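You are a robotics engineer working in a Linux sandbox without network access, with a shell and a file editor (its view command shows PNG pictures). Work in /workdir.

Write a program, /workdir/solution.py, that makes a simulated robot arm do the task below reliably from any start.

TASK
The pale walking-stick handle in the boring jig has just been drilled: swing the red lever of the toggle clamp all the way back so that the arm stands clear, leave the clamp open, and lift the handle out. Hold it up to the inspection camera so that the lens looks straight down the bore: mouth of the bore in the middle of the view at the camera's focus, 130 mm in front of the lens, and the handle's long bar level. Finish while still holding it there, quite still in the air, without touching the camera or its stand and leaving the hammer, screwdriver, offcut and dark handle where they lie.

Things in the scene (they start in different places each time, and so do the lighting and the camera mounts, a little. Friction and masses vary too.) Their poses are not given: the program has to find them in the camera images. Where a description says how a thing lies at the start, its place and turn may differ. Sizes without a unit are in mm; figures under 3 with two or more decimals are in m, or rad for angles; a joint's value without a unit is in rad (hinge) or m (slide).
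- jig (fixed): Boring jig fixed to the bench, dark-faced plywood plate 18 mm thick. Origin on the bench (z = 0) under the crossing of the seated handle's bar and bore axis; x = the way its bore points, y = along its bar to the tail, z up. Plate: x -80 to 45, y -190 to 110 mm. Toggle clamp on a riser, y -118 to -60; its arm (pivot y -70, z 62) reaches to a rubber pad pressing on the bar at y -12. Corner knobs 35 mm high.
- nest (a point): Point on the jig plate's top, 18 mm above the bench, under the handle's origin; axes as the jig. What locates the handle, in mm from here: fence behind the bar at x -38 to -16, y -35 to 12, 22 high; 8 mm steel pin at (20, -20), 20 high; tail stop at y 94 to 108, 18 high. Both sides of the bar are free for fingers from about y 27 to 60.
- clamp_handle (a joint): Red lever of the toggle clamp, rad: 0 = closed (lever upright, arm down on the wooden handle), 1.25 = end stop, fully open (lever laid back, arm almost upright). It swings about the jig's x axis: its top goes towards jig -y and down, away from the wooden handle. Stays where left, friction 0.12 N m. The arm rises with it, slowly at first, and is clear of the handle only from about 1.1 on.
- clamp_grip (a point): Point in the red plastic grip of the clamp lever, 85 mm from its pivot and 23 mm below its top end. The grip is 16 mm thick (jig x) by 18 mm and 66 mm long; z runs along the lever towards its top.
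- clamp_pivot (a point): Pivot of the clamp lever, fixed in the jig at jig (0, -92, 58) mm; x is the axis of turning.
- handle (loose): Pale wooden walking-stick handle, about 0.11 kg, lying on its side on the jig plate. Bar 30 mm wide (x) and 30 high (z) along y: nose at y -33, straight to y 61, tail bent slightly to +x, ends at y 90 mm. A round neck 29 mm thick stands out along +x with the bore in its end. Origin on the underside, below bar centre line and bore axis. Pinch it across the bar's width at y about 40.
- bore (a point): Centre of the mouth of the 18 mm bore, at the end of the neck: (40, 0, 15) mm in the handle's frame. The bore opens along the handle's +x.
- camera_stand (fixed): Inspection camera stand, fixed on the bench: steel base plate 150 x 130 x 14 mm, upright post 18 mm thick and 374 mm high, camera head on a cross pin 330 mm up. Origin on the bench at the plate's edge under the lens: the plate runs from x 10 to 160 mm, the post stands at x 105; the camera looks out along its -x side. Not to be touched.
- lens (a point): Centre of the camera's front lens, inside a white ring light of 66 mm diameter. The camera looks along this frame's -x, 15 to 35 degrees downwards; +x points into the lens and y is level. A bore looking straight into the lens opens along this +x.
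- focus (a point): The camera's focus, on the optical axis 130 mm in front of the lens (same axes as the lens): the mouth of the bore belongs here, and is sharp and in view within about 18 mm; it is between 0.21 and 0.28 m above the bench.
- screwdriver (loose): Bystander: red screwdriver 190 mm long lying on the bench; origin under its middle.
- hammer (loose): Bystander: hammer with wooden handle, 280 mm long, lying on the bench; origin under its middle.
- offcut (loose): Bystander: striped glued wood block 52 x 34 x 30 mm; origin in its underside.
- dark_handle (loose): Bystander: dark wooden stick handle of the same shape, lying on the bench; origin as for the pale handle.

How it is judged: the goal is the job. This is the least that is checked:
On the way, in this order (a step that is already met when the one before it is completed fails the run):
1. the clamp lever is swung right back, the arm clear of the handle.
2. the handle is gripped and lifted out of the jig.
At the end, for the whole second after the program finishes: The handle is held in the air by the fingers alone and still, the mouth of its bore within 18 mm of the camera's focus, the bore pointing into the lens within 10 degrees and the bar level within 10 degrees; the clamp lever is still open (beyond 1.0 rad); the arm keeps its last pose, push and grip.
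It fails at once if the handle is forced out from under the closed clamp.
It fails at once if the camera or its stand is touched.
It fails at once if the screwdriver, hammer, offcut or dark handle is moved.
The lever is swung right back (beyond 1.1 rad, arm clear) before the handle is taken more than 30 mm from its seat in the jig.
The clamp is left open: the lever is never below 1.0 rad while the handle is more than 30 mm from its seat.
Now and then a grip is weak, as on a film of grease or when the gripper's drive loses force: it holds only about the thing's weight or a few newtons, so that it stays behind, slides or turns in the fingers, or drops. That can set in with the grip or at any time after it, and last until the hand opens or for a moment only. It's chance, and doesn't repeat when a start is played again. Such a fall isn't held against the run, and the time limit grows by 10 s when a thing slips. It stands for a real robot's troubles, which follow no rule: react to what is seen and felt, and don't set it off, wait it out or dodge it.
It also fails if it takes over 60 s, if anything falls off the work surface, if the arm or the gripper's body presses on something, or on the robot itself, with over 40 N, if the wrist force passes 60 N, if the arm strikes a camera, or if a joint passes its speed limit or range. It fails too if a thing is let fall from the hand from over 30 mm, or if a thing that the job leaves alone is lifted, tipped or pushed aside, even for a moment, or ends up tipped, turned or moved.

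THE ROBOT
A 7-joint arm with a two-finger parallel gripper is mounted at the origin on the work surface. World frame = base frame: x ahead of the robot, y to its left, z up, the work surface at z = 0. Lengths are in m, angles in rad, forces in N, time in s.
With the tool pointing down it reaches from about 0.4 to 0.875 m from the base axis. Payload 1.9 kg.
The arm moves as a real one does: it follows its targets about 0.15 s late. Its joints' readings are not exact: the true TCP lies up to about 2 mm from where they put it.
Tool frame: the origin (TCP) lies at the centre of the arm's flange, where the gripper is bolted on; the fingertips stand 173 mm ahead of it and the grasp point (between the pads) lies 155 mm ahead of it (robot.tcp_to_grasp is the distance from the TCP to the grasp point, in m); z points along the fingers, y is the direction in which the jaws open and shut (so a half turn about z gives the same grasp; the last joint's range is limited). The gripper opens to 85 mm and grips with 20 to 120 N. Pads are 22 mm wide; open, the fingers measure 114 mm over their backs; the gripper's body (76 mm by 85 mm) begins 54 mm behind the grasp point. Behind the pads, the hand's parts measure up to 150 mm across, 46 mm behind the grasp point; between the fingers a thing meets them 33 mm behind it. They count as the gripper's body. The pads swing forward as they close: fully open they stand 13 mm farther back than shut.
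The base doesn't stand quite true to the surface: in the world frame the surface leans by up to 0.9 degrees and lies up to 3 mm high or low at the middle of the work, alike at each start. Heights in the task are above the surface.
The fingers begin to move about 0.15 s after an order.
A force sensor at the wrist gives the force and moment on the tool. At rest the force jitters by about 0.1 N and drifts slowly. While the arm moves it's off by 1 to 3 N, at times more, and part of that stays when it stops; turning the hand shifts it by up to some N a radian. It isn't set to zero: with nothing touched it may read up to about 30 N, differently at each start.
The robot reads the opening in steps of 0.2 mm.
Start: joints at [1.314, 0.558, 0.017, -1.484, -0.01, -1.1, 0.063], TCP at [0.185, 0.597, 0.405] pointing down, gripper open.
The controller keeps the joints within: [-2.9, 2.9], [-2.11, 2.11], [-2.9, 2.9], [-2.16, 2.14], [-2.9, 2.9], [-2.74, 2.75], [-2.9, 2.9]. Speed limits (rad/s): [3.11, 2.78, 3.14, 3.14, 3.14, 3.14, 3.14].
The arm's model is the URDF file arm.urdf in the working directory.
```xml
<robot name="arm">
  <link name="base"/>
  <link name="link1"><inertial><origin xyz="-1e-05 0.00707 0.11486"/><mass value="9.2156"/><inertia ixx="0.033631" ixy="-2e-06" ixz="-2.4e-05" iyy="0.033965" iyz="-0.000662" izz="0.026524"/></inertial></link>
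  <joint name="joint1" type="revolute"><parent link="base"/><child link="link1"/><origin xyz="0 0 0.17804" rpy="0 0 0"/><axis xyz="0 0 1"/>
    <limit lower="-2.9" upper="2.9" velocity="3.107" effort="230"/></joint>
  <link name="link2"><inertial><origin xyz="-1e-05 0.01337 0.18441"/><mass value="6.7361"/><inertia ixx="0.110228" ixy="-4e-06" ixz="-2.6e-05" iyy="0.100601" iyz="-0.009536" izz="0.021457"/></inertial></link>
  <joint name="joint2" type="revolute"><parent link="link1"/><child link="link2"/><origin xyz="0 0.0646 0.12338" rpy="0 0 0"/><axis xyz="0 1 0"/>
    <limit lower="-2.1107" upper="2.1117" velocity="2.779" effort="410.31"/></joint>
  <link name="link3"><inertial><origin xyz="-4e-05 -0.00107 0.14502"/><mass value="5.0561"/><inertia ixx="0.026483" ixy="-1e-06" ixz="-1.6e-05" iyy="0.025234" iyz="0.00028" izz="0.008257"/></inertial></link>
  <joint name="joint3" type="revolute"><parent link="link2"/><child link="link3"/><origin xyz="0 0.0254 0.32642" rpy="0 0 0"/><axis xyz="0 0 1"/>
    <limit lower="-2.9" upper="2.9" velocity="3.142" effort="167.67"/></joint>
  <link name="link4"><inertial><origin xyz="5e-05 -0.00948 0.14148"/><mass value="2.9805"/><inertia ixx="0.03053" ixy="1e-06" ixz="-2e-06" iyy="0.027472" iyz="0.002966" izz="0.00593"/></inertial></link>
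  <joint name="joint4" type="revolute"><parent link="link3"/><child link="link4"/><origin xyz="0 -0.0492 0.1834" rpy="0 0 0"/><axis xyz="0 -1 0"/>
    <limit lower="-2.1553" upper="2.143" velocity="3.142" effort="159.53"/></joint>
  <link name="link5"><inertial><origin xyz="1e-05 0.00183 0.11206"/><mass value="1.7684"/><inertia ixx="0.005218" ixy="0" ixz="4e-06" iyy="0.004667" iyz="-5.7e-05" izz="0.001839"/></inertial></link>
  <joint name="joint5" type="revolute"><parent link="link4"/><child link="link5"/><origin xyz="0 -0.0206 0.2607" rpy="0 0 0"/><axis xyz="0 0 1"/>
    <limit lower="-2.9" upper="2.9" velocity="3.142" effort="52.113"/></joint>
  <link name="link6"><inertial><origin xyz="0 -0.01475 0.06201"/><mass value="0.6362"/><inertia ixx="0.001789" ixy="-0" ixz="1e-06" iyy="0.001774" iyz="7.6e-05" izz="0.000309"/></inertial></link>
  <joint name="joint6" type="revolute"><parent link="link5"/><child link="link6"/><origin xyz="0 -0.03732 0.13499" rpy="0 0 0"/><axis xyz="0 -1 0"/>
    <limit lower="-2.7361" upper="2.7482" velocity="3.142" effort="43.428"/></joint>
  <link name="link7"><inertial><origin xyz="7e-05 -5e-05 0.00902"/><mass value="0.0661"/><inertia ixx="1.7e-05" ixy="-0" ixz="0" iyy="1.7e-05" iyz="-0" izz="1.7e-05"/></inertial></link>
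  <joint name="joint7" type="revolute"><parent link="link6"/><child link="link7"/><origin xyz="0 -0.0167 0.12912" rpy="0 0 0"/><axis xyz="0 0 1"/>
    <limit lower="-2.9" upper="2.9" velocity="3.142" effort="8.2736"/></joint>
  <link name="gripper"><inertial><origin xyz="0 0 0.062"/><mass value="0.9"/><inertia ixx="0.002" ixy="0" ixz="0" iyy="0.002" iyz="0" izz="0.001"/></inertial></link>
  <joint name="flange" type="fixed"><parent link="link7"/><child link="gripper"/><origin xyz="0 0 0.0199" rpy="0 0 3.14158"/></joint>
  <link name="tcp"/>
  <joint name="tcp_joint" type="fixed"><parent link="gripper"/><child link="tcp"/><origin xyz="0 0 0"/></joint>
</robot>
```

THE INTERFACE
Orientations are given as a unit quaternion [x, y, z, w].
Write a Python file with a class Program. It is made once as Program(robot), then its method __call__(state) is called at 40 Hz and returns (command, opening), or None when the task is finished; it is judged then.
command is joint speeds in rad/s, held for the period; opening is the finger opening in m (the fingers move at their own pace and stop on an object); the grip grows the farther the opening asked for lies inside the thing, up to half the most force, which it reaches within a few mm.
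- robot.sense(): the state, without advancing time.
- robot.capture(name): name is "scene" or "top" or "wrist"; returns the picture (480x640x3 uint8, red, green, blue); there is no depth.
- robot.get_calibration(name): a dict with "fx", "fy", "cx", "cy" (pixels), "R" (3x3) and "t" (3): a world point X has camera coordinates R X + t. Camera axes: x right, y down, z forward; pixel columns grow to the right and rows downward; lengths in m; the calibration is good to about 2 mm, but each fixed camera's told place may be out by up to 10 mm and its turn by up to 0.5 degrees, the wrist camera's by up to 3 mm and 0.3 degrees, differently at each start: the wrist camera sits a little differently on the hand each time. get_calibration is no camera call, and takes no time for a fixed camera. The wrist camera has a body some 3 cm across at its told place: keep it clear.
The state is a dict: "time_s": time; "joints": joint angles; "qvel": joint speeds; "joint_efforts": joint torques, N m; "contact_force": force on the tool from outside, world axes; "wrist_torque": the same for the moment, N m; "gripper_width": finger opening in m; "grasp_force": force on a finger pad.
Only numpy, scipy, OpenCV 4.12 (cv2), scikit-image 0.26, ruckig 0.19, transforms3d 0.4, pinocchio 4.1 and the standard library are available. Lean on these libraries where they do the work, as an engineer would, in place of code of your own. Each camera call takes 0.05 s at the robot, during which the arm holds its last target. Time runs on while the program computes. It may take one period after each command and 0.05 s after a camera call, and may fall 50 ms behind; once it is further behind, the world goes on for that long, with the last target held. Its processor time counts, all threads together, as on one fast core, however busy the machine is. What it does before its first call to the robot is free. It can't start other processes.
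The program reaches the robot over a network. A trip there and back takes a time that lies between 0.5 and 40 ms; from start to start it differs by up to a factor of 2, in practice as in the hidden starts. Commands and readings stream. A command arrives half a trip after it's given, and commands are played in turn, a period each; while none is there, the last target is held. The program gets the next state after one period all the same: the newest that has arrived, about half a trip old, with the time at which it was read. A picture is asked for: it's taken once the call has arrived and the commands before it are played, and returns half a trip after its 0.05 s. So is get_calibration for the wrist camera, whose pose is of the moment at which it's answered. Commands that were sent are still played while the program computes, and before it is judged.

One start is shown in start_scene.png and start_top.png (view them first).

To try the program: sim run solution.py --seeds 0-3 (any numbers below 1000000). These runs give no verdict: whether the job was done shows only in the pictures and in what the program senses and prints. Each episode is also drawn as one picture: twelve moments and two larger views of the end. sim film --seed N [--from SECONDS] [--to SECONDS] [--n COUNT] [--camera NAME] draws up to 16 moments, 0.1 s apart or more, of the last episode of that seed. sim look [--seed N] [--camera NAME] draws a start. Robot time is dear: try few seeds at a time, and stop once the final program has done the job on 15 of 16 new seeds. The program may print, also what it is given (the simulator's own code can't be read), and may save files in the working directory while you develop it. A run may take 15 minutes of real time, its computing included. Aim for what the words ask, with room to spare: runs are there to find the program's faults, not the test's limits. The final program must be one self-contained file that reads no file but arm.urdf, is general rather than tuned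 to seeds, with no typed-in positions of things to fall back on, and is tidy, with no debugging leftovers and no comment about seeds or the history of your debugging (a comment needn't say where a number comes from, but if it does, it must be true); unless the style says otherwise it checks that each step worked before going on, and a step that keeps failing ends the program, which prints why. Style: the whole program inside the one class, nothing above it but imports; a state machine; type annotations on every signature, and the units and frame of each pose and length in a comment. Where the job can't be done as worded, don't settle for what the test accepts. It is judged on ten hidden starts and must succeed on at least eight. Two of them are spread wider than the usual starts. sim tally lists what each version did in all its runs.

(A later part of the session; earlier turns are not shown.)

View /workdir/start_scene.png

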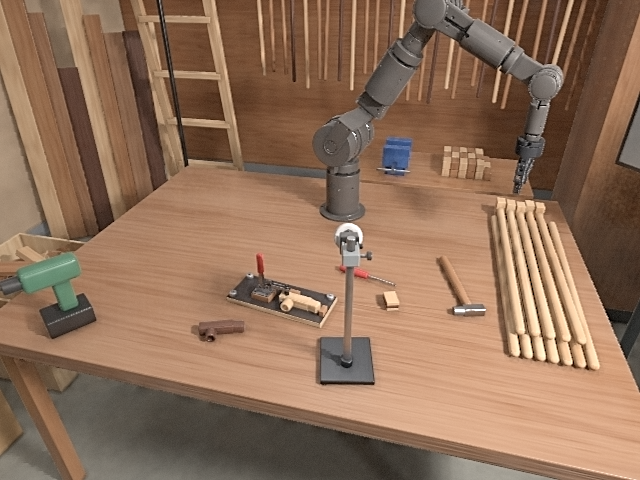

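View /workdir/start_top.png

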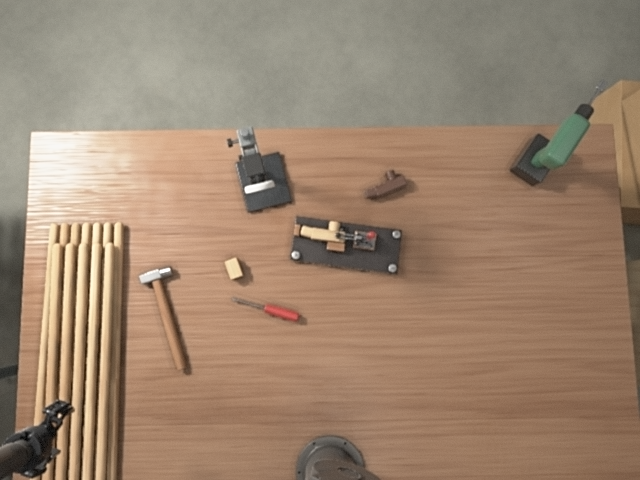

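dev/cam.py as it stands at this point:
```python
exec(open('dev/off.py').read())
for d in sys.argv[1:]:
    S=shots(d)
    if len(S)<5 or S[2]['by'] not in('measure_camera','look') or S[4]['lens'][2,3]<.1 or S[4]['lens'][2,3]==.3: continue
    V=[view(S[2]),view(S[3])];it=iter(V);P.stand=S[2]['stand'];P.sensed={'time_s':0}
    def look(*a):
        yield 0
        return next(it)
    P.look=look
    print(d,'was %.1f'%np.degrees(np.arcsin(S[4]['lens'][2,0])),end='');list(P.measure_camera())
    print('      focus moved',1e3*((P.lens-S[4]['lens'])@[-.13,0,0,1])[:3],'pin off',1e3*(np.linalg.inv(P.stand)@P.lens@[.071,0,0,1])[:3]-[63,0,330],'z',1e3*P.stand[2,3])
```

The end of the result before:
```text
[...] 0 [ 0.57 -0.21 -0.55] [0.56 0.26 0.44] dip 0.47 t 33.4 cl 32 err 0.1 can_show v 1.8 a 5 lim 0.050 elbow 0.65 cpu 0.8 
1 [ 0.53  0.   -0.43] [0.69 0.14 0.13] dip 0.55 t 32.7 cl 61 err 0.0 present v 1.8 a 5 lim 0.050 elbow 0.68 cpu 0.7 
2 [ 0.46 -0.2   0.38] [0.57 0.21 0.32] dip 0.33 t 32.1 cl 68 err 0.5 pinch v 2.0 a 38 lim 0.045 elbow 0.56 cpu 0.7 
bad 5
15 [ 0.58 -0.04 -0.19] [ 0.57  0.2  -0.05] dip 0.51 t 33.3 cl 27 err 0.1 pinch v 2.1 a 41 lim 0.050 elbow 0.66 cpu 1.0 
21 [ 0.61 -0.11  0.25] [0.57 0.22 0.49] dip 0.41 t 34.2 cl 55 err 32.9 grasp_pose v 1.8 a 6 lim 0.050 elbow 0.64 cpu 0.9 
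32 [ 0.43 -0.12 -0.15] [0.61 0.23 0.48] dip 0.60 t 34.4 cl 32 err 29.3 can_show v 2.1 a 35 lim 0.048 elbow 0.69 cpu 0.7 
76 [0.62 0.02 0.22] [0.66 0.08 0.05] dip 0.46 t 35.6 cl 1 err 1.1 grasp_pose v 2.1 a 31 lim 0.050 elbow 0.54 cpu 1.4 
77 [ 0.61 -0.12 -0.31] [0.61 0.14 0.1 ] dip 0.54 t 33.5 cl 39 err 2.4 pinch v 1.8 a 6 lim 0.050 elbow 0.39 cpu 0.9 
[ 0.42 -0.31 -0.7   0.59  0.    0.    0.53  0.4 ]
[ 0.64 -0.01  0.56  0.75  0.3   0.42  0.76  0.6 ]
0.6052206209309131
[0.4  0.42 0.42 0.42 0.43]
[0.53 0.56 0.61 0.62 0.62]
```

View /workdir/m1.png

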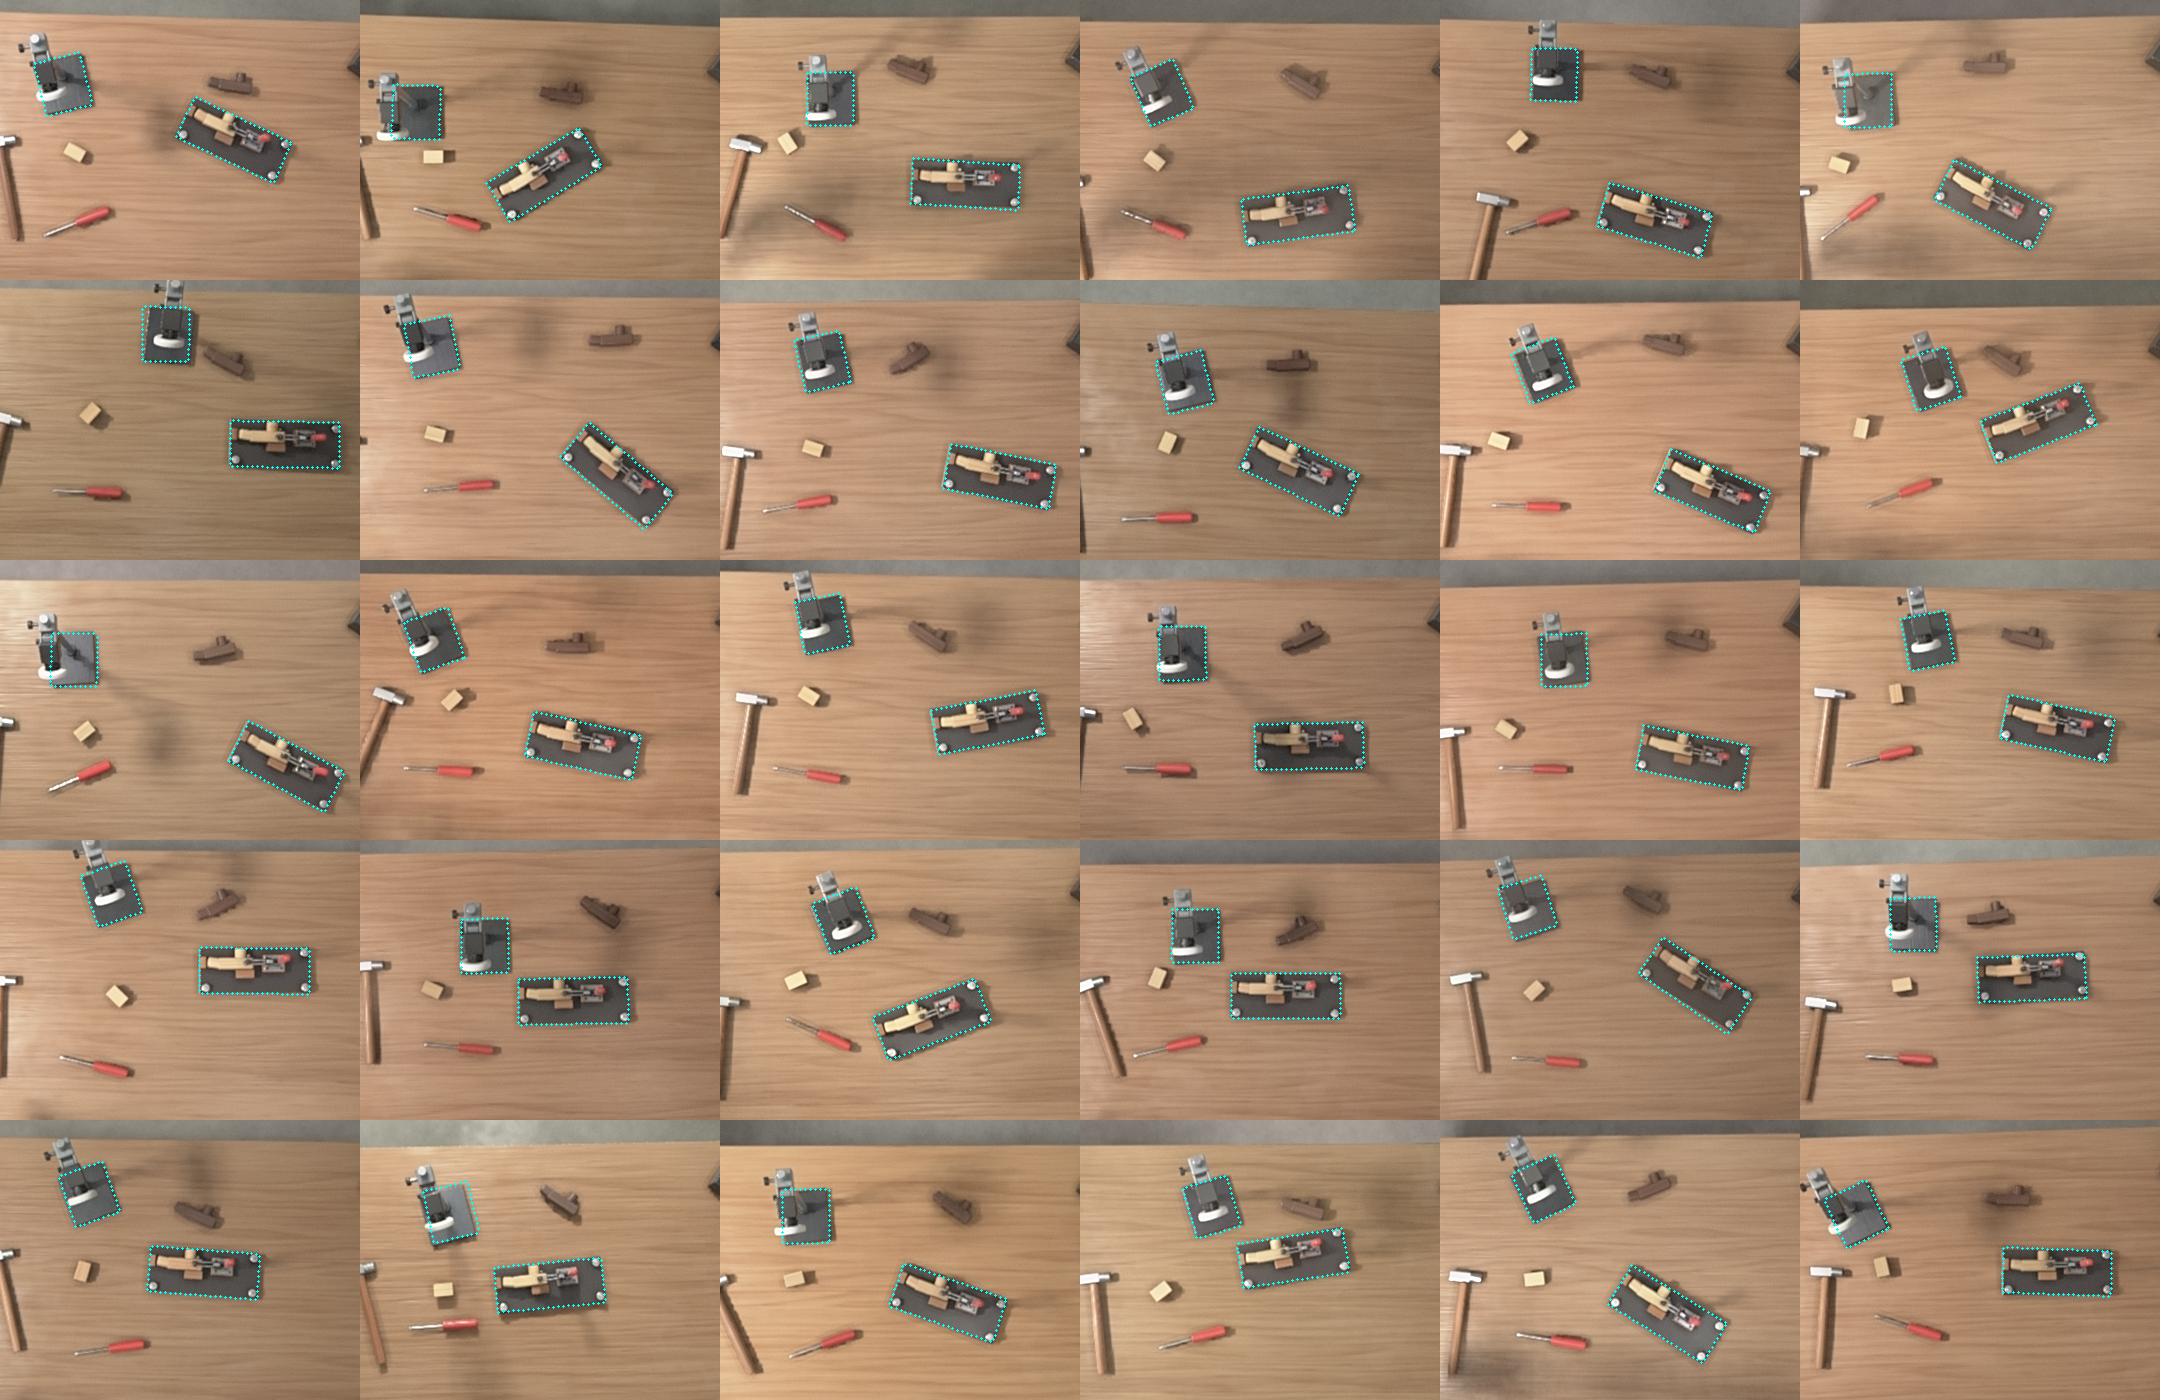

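```bash
cd /workdir; for s in $(seq 100 123); do sim look --seed $s --camera top >/dev/null; done; python - <<'E'
exec(open('dev/off.py').read())
o=[]
for s in range(100,124):
    im=cv2.imread(f'pics/look_{s}.png')[100:380,160:520,::-1].copy();cv2.putText(im,str(s),(270,270),0,1,(255,255,0),2);o.append(cv2.resize(im,None,fx=.6,fy=.6))
mont(o,8)
E
```

View /workdir/m1.png

```text
[ WARN:0@0.373] global loadsave.cpp:275 findDecoder imread_('pics/look_100.png'): can't open/read file: check file path/integrity
Traceback (most recent call last):
  File "<stdin>", line 4, in <module>
TypeError: 'NoneType' object is not subscriptable
```

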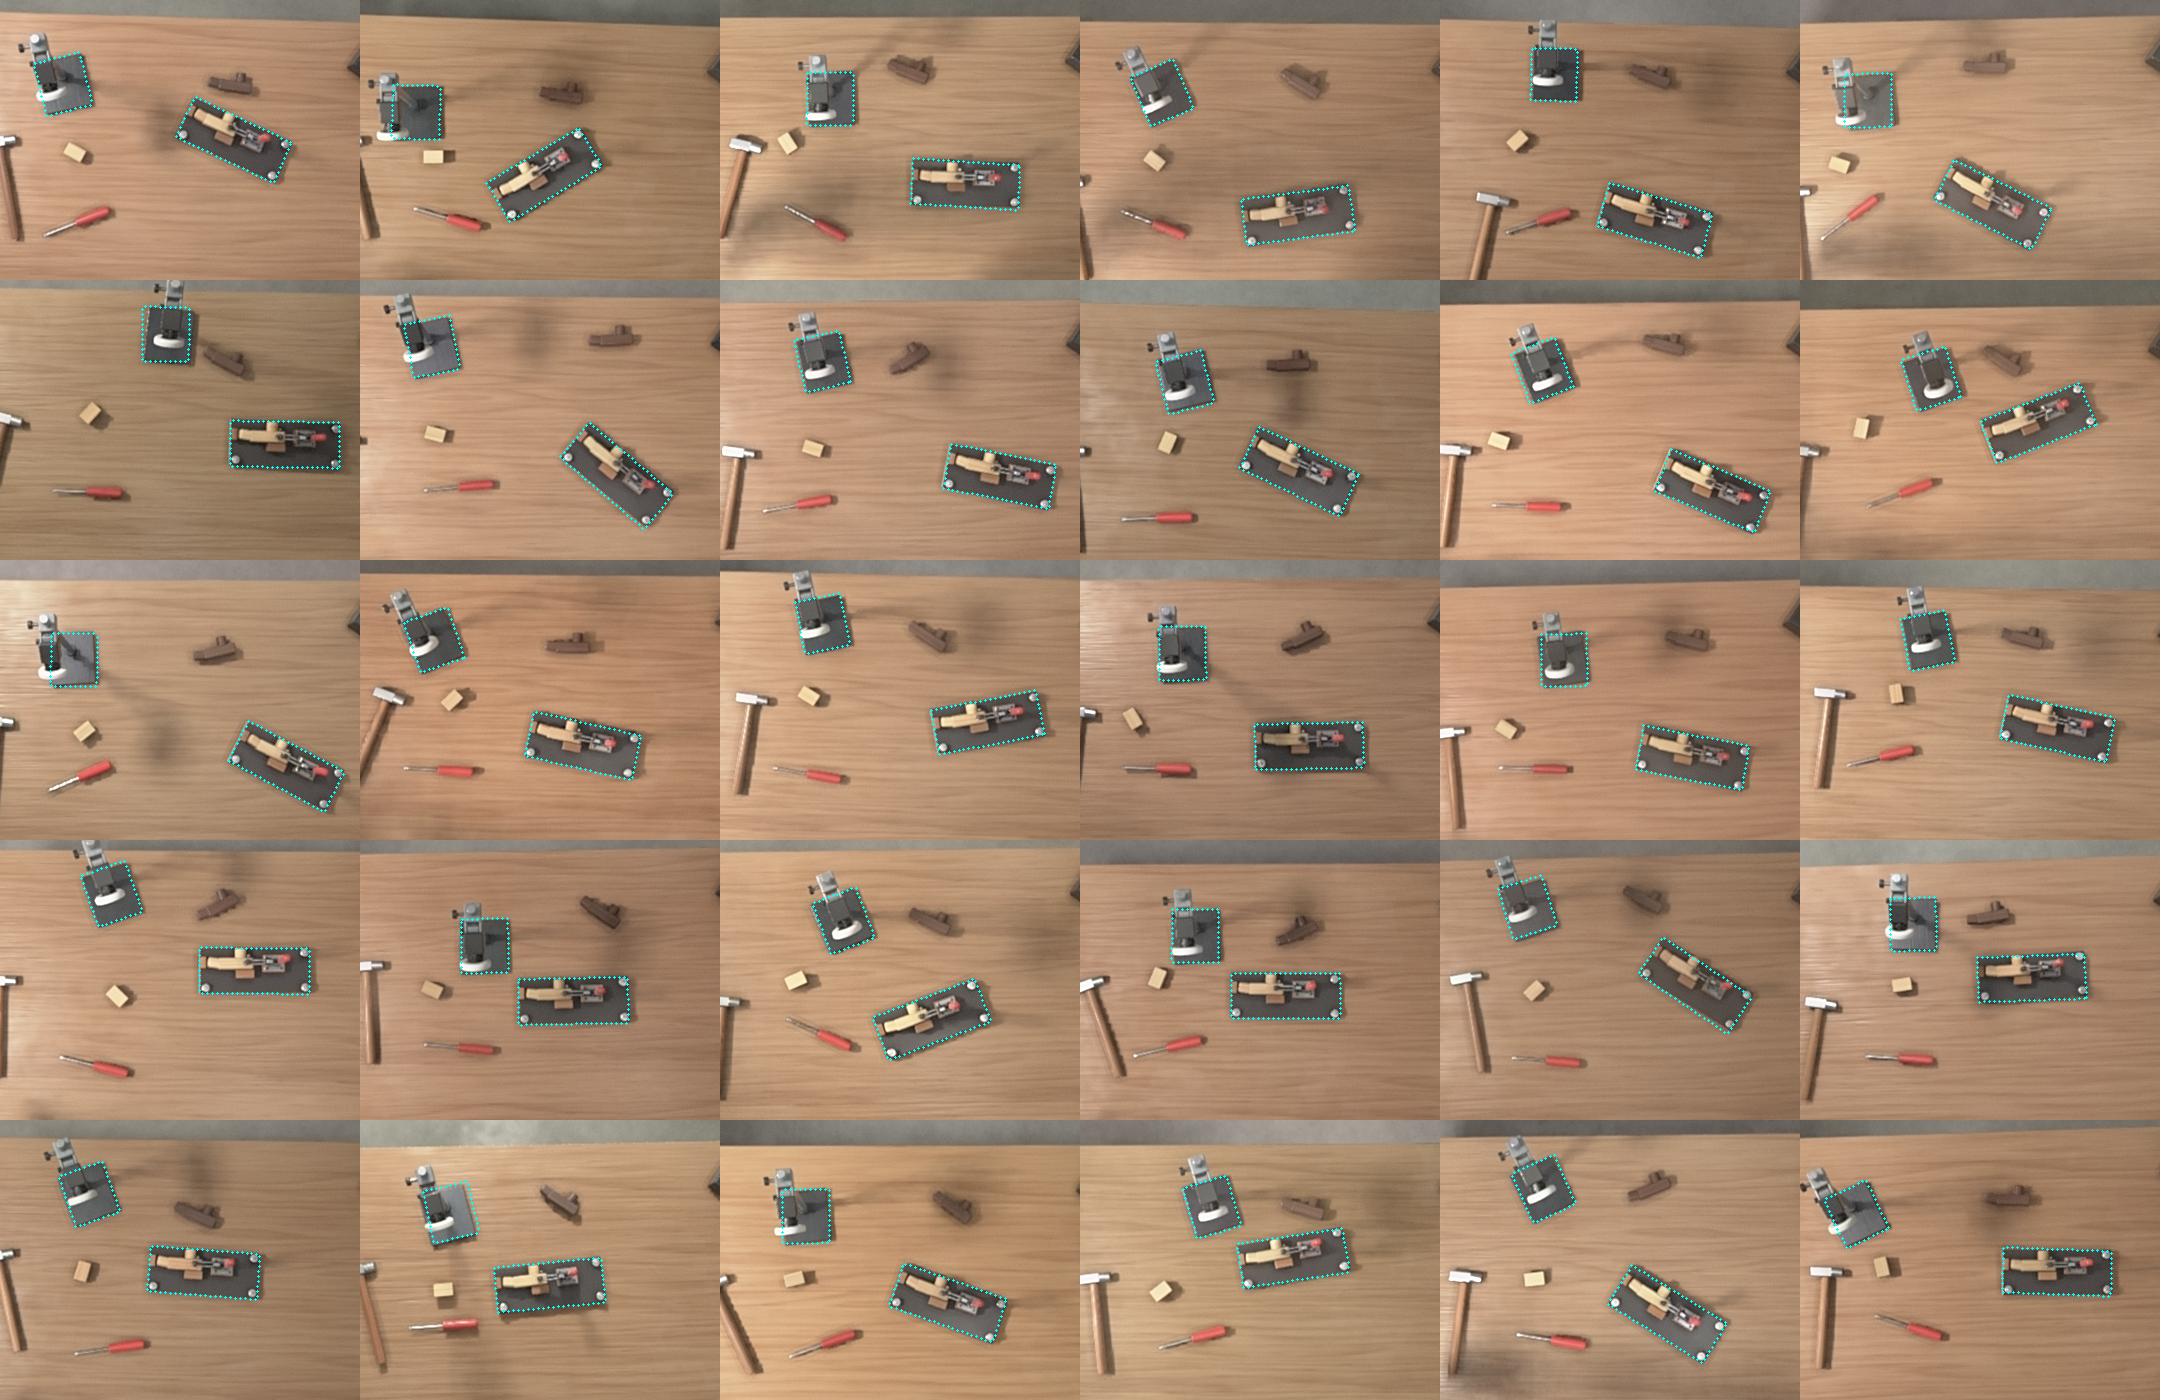

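```bash
cd /workdir; python - <<'E'
exec(open('dev/off.py').read())
o=[]
for s in range(100,124):
    im=cv2.imread(f'pics/look_{s-87}.png')[100:380,160:520,::-1].copy();cv2.putText(im,str(s),(270,270),0,1,(255,255,0),2);o.append(cv2.resize(im,None,fx=.6,fy=.6))
mont(o,8)
E
ls pics | grep look | wc -l
```

View /workdir/m1.png

```text
36
```

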